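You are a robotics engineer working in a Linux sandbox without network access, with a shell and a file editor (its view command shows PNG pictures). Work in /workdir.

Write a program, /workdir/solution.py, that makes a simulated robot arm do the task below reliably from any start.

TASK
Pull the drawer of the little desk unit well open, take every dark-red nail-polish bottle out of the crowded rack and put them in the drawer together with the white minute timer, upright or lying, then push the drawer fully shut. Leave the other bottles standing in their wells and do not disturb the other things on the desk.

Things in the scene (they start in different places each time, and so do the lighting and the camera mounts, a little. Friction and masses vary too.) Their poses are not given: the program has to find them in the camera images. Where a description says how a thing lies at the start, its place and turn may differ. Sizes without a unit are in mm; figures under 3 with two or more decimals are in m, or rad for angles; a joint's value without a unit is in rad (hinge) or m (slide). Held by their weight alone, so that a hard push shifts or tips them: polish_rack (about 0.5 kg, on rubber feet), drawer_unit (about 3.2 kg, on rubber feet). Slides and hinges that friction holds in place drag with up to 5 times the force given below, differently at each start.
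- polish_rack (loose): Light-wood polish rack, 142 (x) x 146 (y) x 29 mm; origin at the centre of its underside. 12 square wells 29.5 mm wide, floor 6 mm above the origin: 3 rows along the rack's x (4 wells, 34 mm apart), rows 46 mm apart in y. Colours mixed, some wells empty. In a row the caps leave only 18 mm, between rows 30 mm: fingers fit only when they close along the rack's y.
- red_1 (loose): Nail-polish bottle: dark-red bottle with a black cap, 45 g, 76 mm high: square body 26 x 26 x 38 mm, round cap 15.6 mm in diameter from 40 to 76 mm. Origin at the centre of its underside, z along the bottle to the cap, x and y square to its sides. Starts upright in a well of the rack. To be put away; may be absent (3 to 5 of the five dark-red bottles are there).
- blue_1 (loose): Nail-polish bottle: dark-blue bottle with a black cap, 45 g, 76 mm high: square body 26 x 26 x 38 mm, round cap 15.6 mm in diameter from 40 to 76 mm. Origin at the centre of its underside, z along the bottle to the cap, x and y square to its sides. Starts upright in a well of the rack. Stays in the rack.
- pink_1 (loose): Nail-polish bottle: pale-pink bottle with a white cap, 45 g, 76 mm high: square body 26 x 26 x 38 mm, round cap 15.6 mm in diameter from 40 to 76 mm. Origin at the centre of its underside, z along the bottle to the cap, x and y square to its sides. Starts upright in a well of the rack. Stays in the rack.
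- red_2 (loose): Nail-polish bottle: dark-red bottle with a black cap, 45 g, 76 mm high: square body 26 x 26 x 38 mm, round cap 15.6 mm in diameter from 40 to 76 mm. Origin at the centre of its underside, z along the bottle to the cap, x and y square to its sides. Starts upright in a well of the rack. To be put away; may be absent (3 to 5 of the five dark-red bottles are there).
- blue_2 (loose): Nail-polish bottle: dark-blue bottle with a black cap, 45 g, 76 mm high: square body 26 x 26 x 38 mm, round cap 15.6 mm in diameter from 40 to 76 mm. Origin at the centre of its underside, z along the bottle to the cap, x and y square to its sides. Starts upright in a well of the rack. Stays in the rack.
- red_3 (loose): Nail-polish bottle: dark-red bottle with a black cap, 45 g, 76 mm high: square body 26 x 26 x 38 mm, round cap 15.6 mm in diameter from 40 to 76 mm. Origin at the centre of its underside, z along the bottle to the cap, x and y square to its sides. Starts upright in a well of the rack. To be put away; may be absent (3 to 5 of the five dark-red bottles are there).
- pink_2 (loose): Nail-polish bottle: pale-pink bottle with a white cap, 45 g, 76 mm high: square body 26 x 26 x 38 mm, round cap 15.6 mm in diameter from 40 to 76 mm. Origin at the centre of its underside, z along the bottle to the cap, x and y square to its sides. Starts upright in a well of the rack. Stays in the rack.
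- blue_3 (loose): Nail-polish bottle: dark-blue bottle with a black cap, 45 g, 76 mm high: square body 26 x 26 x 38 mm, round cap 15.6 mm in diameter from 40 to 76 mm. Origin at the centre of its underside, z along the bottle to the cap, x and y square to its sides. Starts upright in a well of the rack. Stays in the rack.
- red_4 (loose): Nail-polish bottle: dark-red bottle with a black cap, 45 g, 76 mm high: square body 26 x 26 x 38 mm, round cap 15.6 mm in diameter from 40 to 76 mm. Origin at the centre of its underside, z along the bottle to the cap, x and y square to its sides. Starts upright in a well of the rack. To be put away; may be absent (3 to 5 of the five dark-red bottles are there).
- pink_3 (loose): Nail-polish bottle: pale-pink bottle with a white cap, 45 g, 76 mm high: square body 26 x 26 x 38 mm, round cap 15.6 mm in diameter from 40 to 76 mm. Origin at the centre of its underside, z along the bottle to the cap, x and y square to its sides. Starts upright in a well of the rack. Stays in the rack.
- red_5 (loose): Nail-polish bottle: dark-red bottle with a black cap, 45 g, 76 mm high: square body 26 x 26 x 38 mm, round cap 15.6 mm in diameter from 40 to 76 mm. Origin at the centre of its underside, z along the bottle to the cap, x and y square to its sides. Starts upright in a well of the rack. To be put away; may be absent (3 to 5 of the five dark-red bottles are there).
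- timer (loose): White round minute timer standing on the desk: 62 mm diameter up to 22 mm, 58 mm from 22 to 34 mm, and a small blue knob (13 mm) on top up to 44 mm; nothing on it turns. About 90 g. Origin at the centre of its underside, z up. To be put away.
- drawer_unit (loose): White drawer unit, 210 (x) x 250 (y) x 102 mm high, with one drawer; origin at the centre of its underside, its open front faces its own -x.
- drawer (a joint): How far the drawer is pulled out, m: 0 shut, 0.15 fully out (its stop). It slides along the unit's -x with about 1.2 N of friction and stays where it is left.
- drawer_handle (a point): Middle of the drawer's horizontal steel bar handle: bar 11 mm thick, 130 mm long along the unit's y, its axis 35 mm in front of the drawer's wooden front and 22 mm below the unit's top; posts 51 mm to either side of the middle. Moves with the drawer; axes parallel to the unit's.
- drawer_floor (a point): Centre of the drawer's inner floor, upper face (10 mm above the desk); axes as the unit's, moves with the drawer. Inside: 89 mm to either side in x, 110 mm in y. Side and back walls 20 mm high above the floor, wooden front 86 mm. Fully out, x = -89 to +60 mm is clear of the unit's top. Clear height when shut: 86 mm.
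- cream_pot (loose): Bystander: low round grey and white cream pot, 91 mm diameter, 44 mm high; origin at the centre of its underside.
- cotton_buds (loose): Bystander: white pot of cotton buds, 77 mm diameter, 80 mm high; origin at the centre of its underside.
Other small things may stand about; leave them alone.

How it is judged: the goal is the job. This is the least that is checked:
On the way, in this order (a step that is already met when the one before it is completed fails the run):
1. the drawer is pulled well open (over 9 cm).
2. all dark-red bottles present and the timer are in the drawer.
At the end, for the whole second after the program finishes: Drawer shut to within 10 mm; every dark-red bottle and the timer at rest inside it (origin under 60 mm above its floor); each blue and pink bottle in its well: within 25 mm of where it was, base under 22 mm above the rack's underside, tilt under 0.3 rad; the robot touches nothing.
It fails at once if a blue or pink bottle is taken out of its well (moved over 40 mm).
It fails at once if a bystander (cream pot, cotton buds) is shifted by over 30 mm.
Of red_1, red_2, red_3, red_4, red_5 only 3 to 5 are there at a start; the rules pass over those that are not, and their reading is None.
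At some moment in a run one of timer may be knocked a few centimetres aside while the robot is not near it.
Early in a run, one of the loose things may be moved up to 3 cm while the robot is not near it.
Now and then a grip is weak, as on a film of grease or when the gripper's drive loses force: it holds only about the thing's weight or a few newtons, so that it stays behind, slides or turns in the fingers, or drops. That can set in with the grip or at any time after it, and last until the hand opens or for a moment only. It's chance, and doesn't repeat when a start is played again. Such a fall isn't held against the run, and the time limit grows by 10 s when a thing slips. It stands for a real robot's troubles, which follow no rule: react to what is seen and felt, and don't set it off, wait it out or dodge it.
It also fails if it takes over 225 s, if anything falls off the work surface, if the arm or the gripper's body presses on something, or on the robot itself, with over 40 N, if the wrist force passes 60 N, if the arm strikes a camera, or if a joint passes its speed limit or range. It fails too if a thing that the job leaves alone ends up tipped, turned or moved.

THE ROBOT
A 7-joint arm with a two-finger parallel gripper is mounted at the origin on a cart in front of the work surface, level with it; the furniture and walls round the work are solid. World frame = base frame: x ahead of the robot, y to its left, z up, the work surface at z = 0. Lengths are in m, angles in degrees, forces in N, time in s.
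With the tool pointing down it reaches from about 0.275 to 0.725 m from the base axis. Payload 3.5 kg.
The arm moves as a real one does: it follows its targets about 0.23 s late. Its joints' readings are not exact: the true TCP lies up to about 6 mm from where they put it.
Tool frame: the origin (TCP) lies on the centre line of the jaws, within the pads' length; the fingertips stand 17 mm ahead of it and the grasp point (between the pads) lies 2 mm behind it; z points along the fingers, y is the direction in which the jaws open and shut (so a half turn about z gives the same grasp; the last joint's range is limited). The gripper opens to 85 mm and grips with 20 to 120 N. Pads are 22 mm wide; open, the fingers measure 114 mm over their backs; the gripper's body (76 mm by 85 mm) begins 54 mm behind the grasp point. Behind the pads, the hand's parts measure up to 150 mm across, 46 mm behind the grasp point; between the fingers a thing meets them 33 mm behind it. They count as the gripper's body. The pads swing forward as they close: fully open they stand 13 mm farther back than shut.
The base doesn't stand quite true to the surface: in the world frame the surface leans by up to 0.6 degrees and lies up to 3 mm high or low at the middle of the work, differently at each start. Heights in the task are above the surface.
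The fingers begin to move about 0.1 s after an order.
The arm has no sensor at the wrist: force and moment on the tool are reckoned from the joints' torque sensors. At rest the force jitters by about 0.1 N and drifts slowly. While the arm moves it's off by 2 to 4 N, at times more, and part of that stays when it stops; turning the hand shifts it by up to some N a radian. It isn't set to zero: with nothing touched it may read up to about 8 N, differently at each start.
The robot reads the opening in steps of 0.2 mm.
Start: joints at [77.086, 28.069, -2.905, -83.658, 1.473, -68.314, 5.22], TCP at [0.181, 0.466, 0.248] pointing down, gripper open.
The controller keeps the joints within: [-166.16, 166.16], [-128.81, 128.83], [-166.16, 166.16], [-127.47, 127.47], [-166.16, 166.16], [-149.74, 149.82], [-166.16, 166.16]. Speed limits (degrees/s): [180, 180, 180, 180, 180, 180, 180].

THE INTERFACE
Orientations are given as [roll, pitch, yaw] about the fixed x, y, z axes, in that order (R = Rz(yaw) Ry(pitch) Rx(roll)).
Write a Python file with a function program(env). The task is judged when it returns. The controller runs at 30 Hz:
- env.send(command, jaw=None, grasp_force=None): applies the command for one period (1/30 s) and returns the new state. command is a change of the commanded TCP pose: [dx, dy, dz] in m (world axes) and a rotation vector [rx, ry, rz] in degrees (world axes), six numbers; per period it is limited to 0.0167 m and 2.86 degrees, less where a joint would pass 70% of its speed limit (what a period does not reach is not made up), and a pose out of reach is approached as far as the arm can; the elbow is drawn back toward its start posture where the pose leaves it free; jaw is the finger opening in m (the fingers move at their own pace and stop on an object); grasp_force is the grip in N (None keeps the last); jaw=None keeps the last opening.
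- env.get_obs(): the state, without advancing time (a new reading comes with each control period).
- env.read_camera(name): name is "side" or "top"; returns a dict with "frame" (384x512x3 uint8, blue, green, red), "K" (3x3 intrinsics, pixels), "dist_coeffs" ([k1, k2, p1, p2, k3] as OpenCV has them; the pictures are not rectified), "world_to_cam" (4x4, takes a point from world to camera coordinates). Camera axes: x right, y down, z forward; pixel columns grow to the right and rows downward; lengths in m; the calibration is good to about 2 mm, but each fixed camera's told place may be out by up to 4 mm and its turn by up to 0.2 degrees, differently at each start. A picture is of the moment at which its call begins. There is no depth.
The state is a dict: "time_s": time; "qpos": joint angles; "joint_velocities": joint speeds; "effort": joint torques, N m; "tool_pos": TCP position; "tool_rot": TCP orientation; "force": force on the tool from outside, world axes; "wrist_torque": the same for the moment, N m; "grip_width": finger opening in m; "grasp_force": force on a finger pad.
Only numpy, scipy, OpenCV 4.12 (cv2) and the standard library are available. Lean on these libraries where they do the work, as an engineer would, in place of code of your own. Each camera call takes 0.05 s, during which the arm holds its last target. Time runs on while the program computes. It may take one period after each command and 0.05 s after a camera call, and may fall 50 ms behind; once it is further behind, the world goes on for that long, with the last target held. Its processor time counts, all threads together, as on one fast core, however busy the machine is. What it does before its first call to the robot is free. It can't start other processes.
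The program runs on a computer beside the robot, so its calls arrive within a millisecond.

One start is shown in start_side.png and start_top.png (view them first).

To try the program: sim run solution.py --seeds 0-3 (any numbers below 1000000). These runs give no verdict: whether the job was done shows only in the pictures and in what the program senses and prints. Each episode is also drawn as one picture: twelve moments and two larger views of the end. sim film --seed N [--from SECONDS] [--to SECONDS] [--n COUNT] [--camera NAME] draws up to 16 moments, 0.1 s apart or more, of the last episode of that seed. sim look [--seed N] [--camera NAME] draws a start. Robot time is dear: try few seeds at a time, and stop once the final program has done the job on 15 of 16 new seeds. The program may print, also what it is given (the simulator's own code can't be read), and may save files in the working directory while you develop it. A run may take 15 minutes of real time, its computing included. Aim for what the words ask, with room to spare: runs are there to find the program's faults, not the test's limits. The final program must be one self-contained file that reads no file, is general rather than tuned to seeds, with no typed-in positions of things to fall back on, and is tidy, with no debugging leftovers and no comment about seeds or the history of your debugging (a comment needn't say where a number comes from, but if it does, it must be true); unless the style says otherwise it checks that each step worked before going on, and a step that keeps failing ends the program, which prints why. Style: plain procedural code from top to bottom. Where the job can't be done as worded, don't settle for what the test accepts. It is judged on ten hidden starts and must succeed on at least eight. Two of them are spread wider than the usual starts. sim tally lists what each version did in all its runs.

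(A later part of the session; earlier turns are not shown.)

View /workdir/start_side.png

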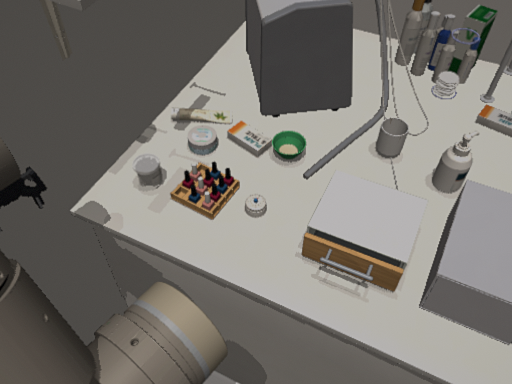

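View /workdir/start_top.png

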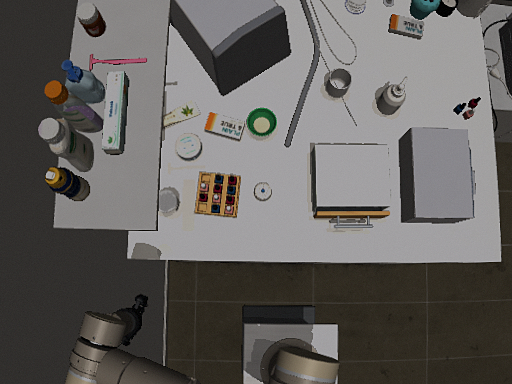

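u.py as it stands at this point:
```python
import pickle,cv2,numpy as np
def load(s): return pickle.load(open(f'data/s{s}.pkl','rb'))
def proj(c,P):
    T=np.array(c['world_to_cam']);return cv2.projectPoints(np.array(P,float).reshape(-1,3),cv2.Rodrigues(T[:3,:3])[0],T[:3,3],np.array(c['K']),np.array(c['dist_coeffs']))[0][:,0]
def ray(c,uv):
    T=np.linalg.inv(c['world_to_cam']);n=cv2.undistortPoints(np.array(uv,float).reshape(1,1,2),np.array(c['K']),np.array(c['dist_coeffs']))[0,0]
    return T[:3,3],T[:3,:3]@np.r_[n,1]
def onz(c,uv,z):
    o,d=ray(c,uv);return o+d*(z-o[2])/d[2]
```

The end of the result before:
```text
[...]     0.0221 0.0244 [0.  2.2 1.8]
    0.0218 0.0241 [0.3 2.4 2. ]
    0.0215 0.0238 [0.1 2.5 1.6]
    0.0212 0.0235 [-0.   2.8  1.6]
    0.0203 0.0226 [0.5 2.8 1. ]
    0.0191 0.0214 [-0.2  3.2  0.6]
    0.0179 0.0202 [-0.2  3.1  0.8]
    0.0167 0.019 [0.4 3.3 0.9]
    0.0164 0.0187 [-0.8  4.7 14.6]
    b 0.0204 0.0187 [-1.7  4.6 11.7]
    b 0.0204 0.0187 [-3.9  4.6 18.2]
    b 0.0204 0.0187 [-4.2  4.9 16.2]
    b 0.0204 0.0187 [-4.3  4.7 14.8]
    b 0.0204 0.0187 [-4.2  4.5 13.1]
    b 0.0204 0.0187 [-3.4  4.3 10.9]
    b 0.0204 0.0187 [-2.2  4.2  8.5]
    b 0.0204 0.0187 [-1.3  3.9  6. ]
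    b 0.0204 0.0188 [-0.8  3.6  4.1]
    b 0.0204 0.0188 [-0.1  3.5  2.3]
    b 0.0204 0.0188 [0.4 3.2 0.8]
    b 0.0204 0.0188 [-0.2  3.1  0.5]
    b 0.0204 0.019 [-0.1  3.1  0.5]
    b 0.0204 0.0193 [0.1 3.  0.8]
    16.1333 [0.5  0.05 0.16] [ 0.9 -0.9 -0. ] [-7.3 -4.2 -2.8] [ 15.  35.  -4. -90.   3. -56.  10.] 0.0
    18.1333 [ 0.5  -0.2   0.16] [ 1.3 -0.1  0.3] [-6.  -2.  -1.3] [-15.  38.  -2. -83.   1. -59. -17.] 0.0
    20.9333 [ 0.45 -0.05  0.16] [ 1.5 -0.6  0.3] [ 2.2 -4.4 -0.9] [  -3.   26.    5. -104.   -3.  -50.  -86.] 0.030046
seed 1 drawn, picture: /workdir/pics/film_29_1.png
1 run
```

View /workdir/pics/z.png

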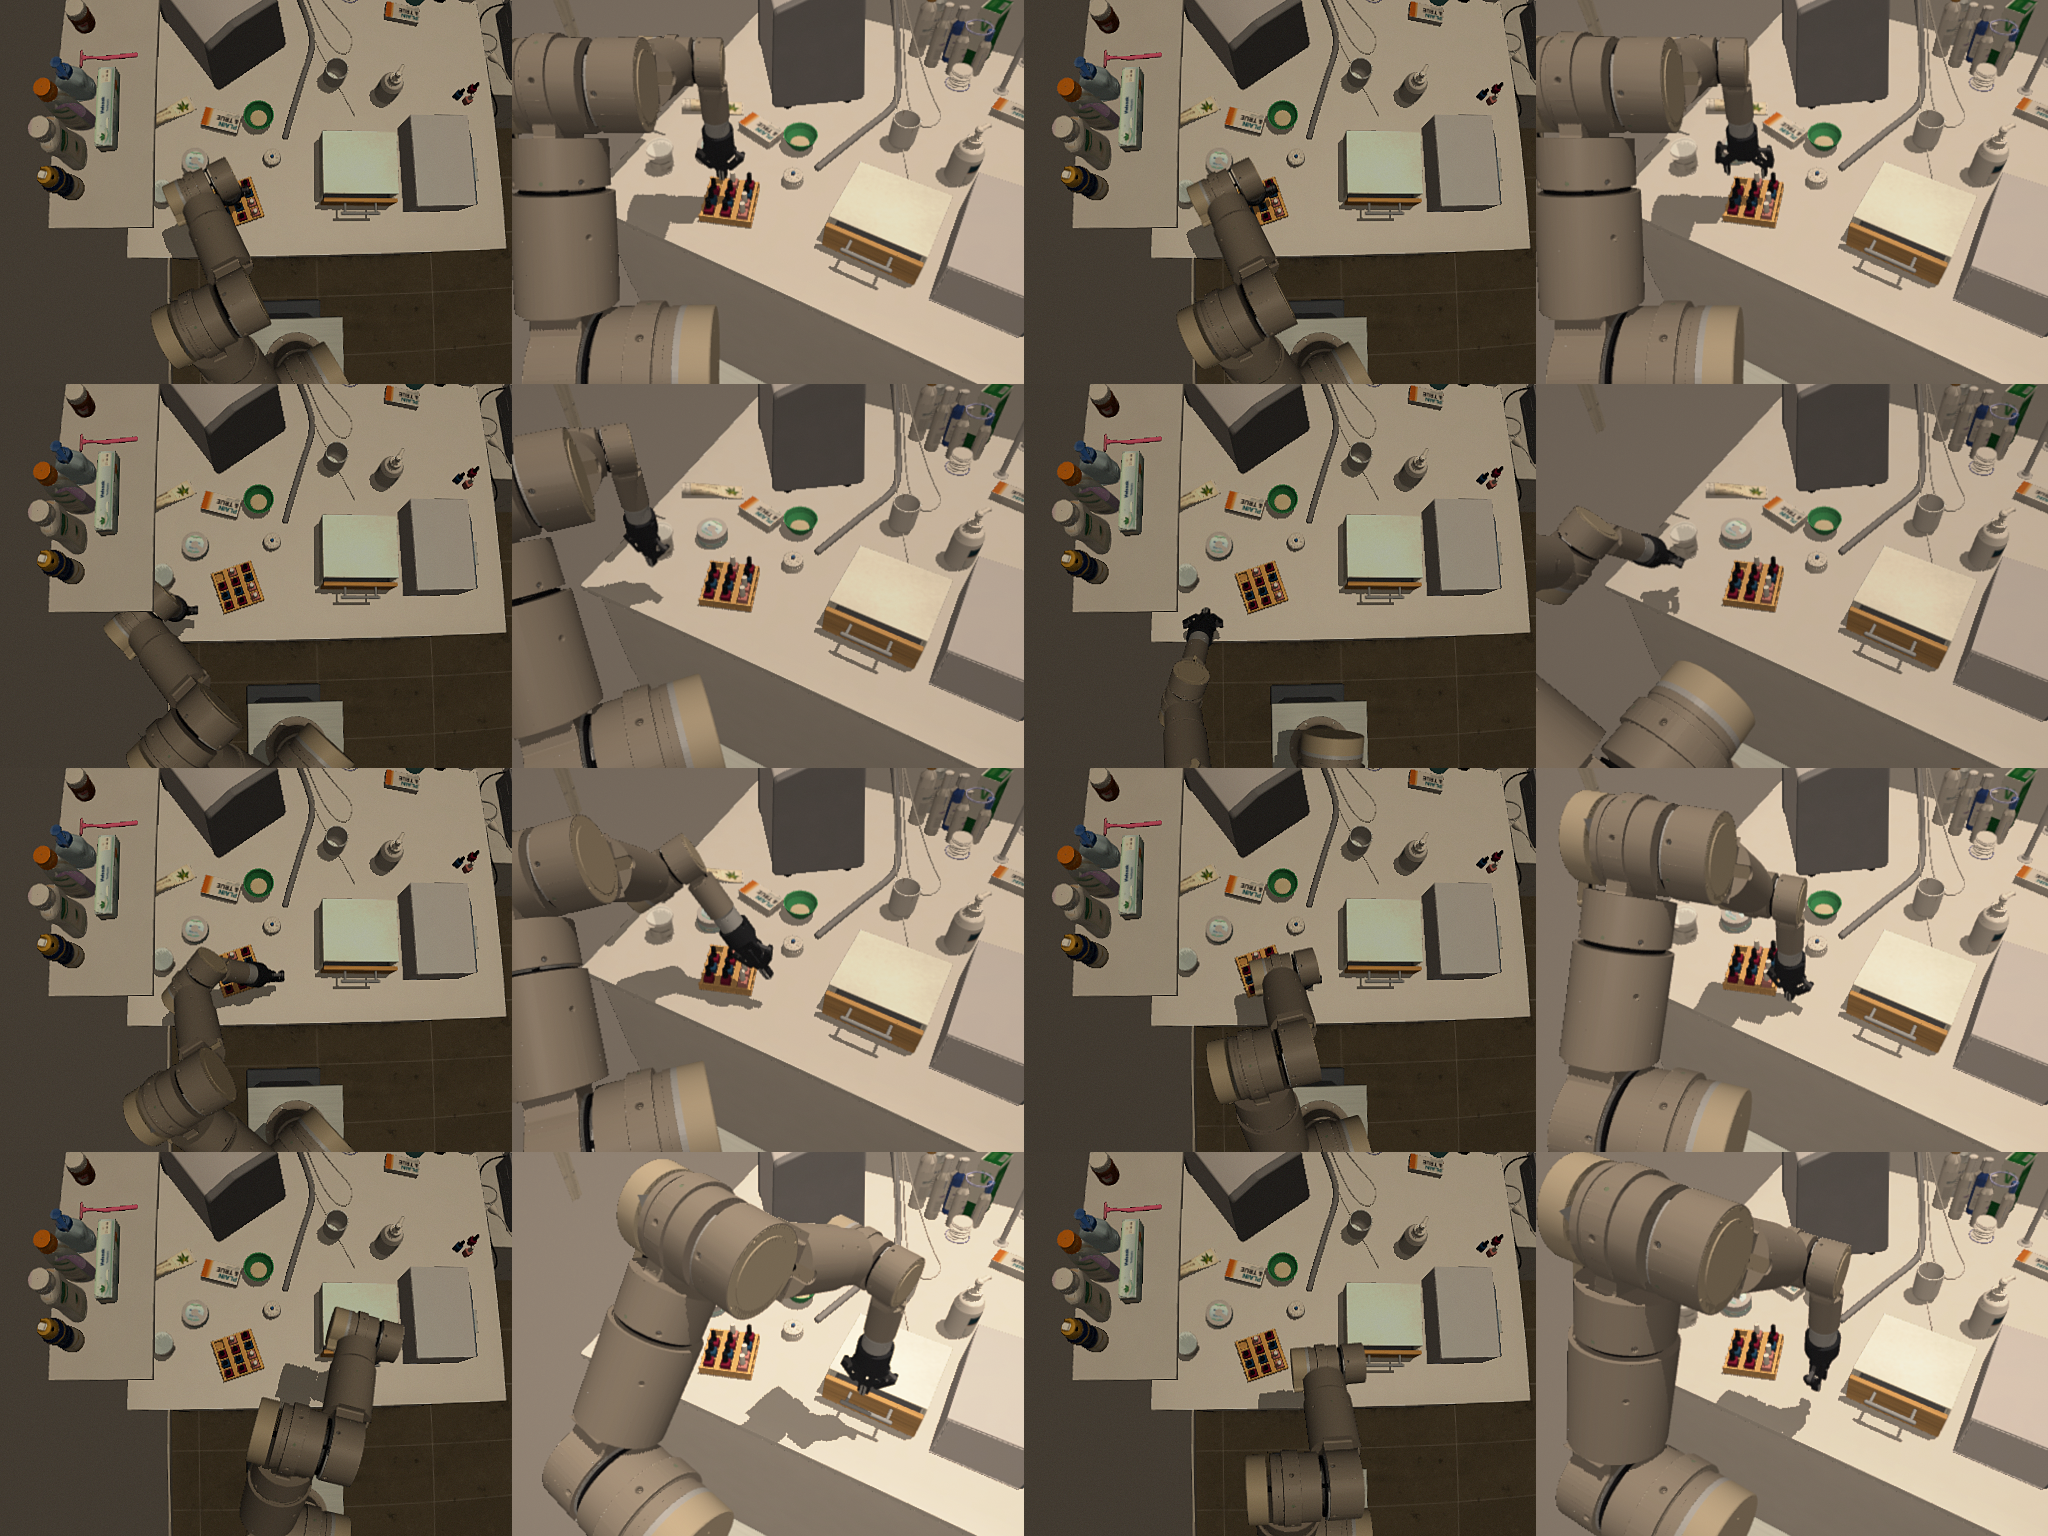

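```bash
cd /workdir; python3 - <<'E'
from u import *
# shelf: triangulate razor (pink) across seeds
A=np.zeros((3,3));b=np.zeros(3)
for s in range(24):
    c=load(s)['top'][0];f=c['frame'].astype(float)[20:90,70:160]
    m=((f[...,2]>1.6*f[...,1])&(f[...,0]>f[...,1])&(f[...,2]>70)).astype(np.uint8)
    n,l,st,ce=cv2.connectedComponentsWithStats(m);k=1+st[1:,4].argmax()
    o,d=ray(c,ce[k]+[70,20]);d/=np.linalg.norm(d);P=np.eye(3)-np.outer(d,d);A+=P;b+=P@o
print('razor',np.linalg.solve(A,b))
log,sh=pickle.load(open('data/exp1.pkl','rb'))
from scipy.spatial.transform import Rotation as Ro
from scipy.optimize import least_squares
Q=np.radians([o['qpos'] for p,o in log[::5]]);P=np.array([o['tool_pos'] for p,o in log[::5]])
import itertools
for sg in itertools.product([1,-1],repeat=3):
    M=[];e=0
    for q,(p,o) in zip(Q,log[::5]):
        R=np.eye(3);row=[]
        for i in range(7):
            R=R@Ro.from_rotvec(q[i]*np.array([0,0,1] if i%2==0 else [0,sg[i//2],0])).as_matrix();row.append(R)
        M.append(np.hstack([row[i] for i in (0,2,4,6)]))
    x,res,_,_=np.linalg.lstsq(np.vstack(M),P.ravel(),rcond=None);print(sg,res,x.round(3))
ims=[]
for o,t,s in sh:
  for c in (t,s):
    R=Ro.from_euler('xyz',o['tool_rot'],degrees=True)
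    uv=proj(c,[o['tool_pos']+R.apply([0,0,.017])])[0];u,v=np.round(uv).astype(int)
    im=cv2.resize(c['frame'][v-45:v+15,u-30:u+30],None,fx=8,fy=8,interpolation=cv2.INTER_NEAREST)
    im=(255*(im/255)**.7).astype(np.uint8)
    cv2.circle(im,tuple(np.round((uv-[u-30,v-45]+.5)*8).astype(int)),3,(0,255,0),-1);ims.append(im)
cv2.imwrite('pics/z.png',np.vstack([np.hstack(ims[i:i+4]) for i in range(0,16,4)]))
E
```

View /workdir/pics/z.png

View /workdir/pics/film_29_1.png

```text
razor [0.81002277 0.47027591 0.60988639]
(1, 1, 1) [0.3251304] [-0.015  0.029  0.227  0.696 -0.167  0.084  0.102  0.103  0.288 -0.005
 -0.037 -0.095]
(1, 1, -1) [0.02507479] [-1.400e-02  4.200e-02  3.320e-01  1.085e+00 -2.130e-01 -8.300e-02
  5.050e-01  1.040e-01  7.510e-01 -1.000e-03  1.400e-02 -3.280e-01]
(1, -1, 1) [0.18810631] [-0.064  0.026  0.159  0.208 -0.061  0.51   0.224 -0.079  0.27  -0.042
  0.063  0.033]
(1, -1, -1) [9.46361073e-30] [ 0.     0.119  0.345 -0.    -0.099  0.417 -0.    -0.076  0.331 -0.
 -0.     0.344]
(-1, 1, 1) [0.60330269] [ 0.524 -0.285 -0.312 -0.138  0.251 -0.065  0.169 -0.01  -0.104 -0.071
 -0.037 -0.383]
(-1, 1, -1) [0.59949799] [ 0.446 -0.28  -0.125  0.015  0.194 -0.132  0.283 -0.012 -0.324 -0.123
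  0.027  0.113]
(-1, -1, 1) [0.70755118] [ 0.516 -0.299 -0.307  0.662  0.152  0.825  0.759  0.044 -0.609 -0.03
  0.027  0.351]
(-1, -1, -1) [1.08156683] [ 0.282 -0.289 -0.222  0.653  0.089  0.379  0.352  0.151 -0.175  0.02
 -0.035 -0.153]
```

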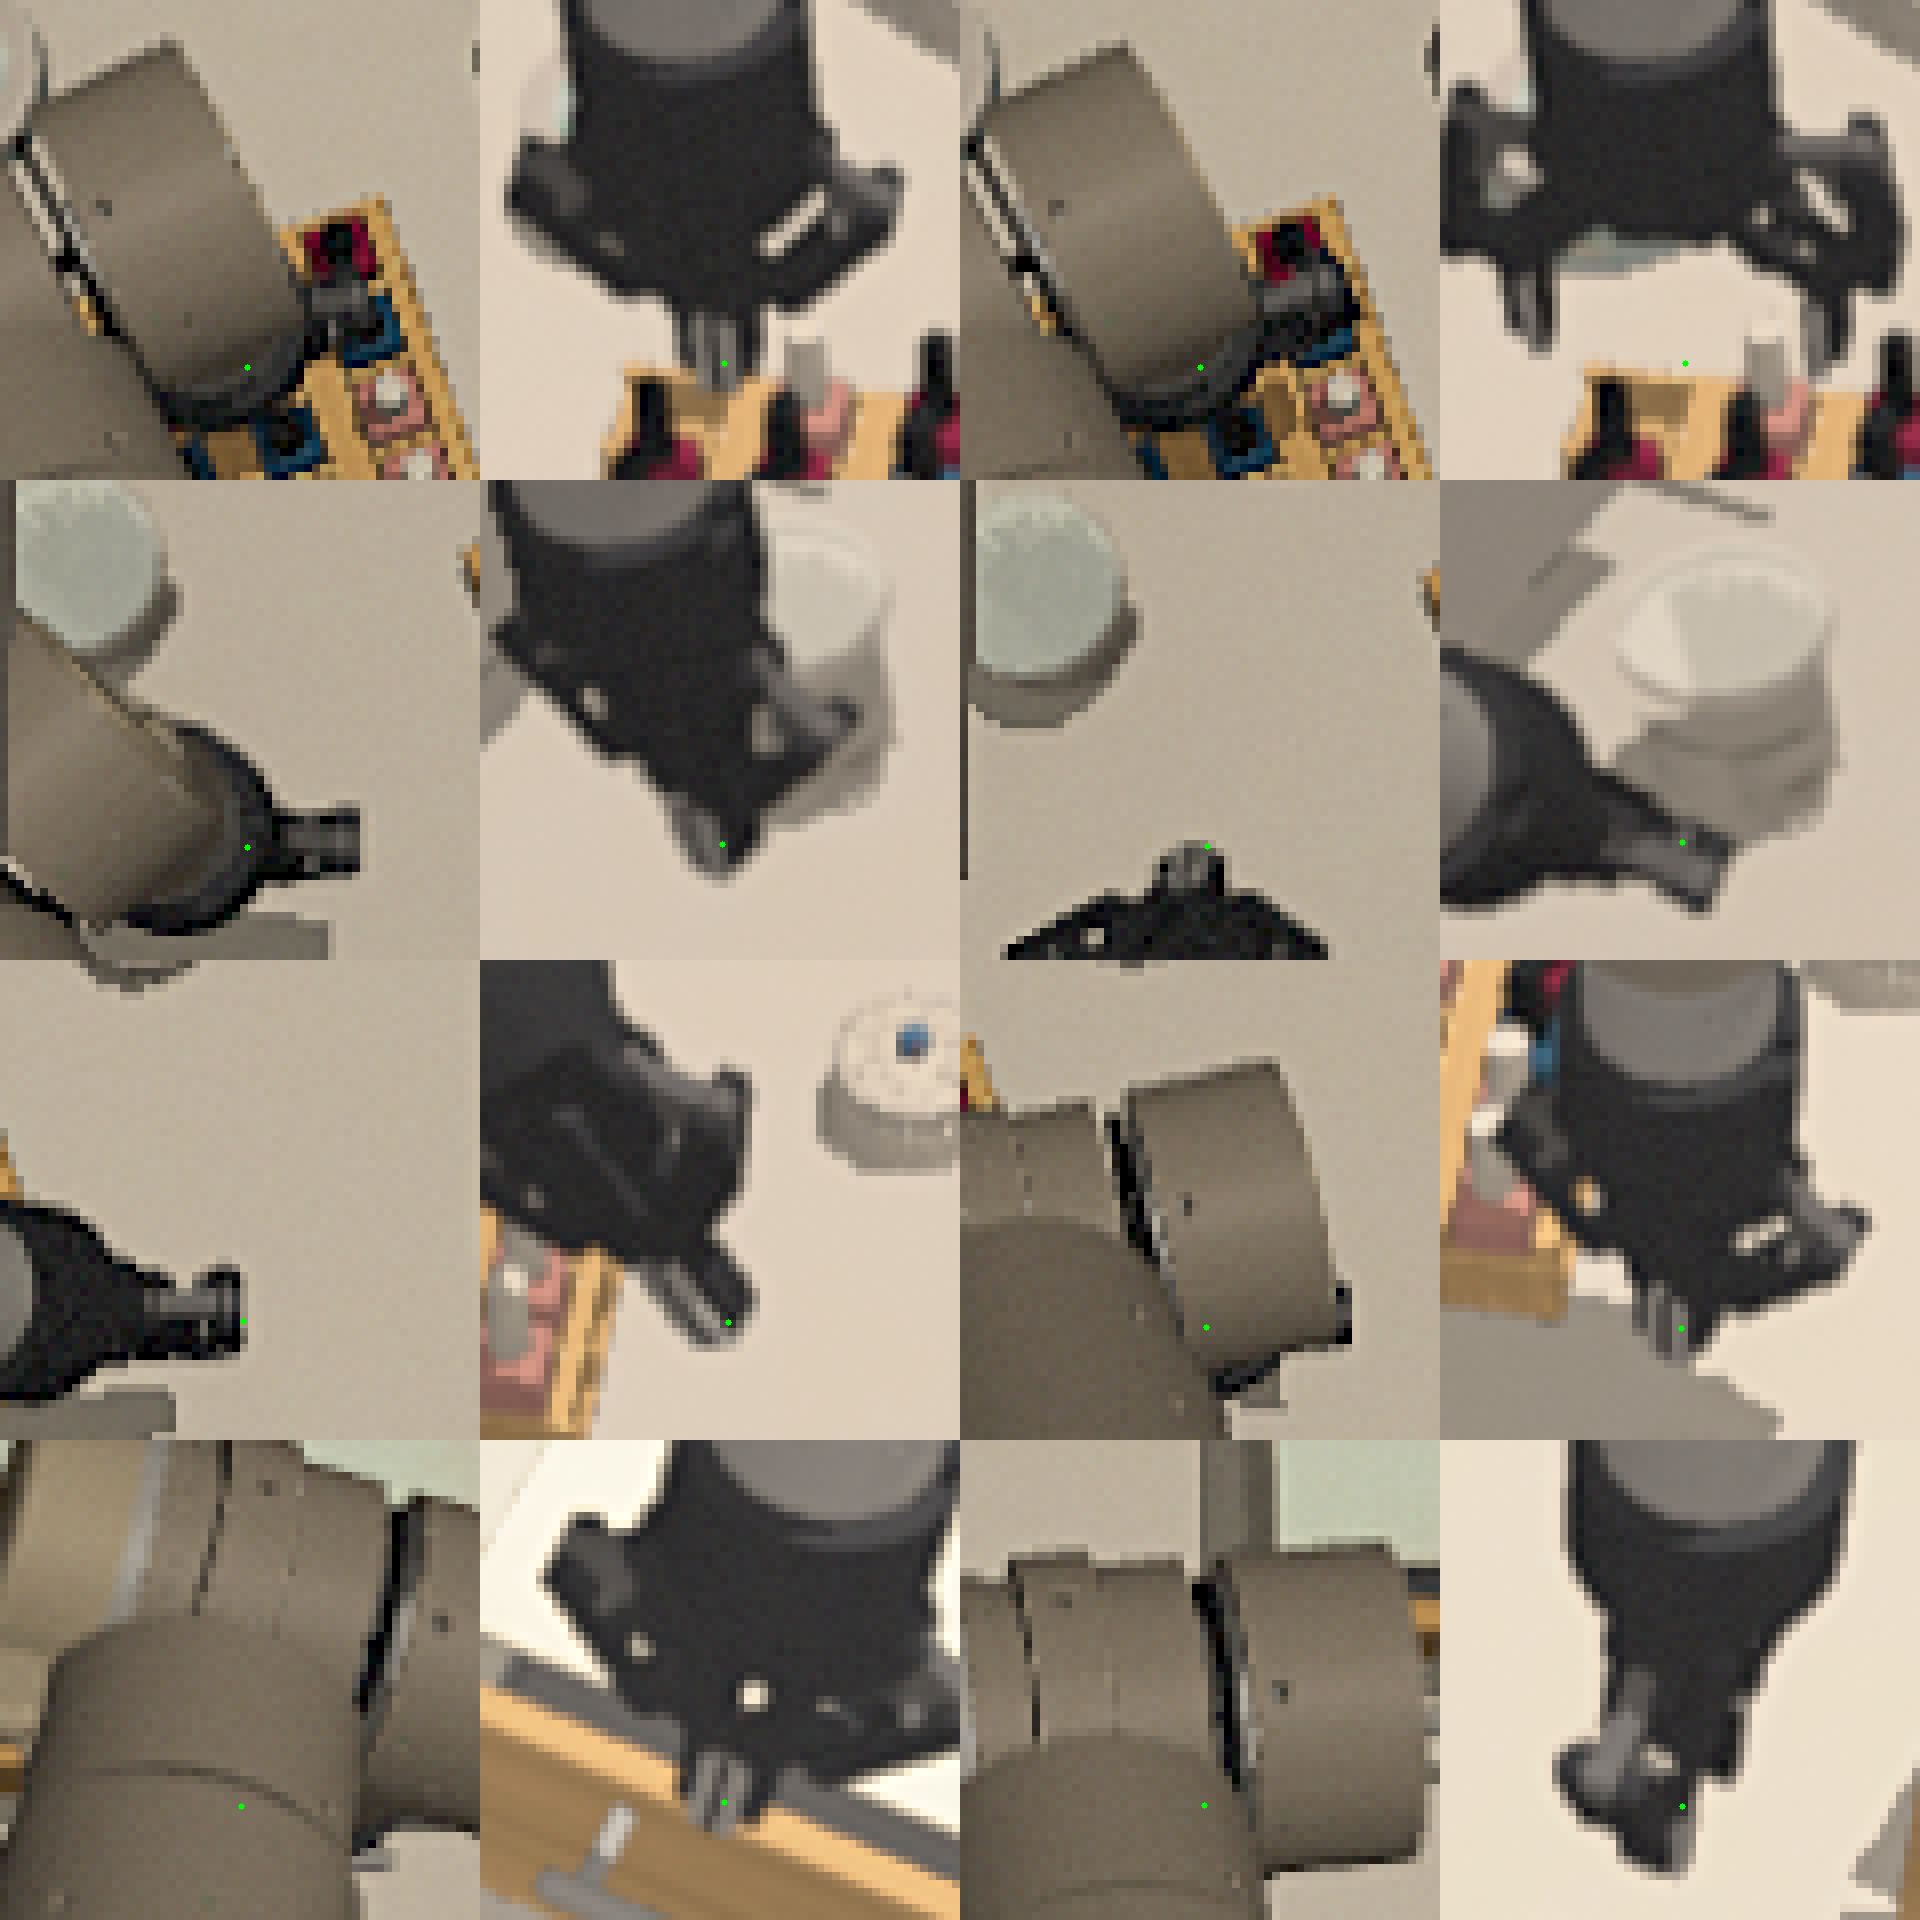

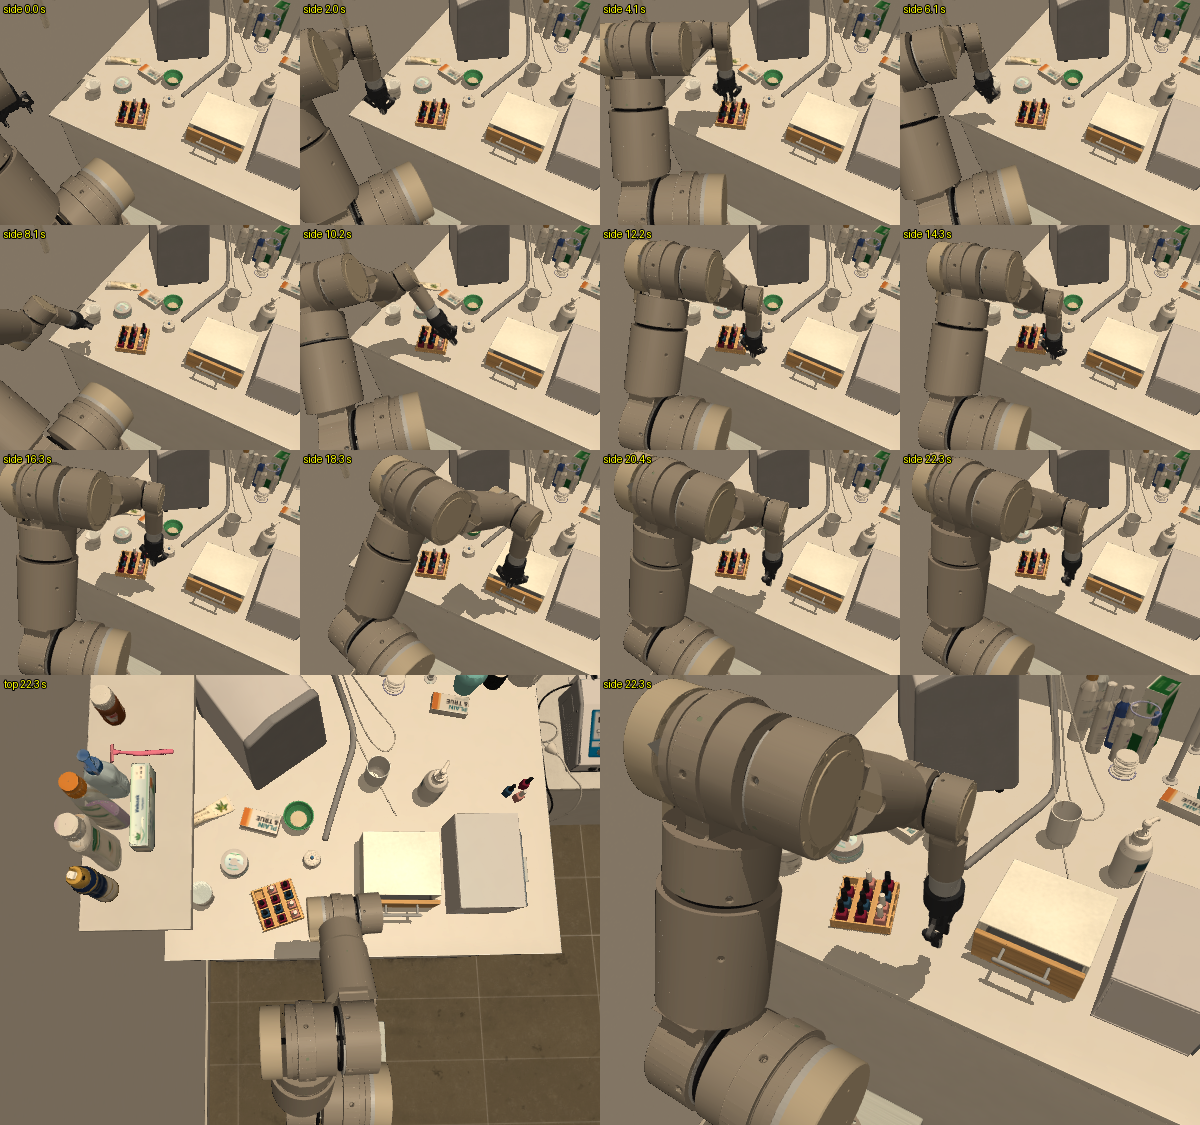

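```bash
cd /workdir; cat > feat.py <<'E'
from u import *
def bal(c):
    g=np.array([(x,y,0) for x in np.linspace(.4,.72,17) for y in np.linspace(-.35,.4,30)])
    uv=proj(c,g).round().astype(int);f=c['frame'].astype(np.float32)
    return f/np.median(f[uv[:,1],uv[:,0]],axis=0)
if __name__=='__main__':
  rows=[]
  for s in (1,4,5,8,10,17,20,22):
    r=[]
    for n,(x0,y0,x1,y1) in dict(top=(150,110,420,270),side=(120,140,440,300)).items():
        f=bal(load(s)[n][0])[y0:y1,x0:x1];b,g,rr=cv2.split(f)
        wood=(rr-b>.4*rr)&(rr-b>.08)&(g-b>.25*(rr-b))
        red=(rr-g>.3*rr)&(rr-g>.08)&(g-b<.1*(rr-g))&(g<.4)
        blue=(b-rr>.12)&(b-rr>.25*b)&(b>g)
        m=(np.dstack([blue,wood,red])*255).astype(np.uint8)
        r+=[np.clip(f*200,0,255).astype(np.uint8),m]
    rows.append(np.hstack(r))
  cv2.imwrite('pics/z.png',cv2.resize(np.vstack(rows),None,fx=1.6,fy=1.6,interpolation=cv2.INTER_NEAREST))
E
python3 feat.py
```

View /workdir/pics/z.png

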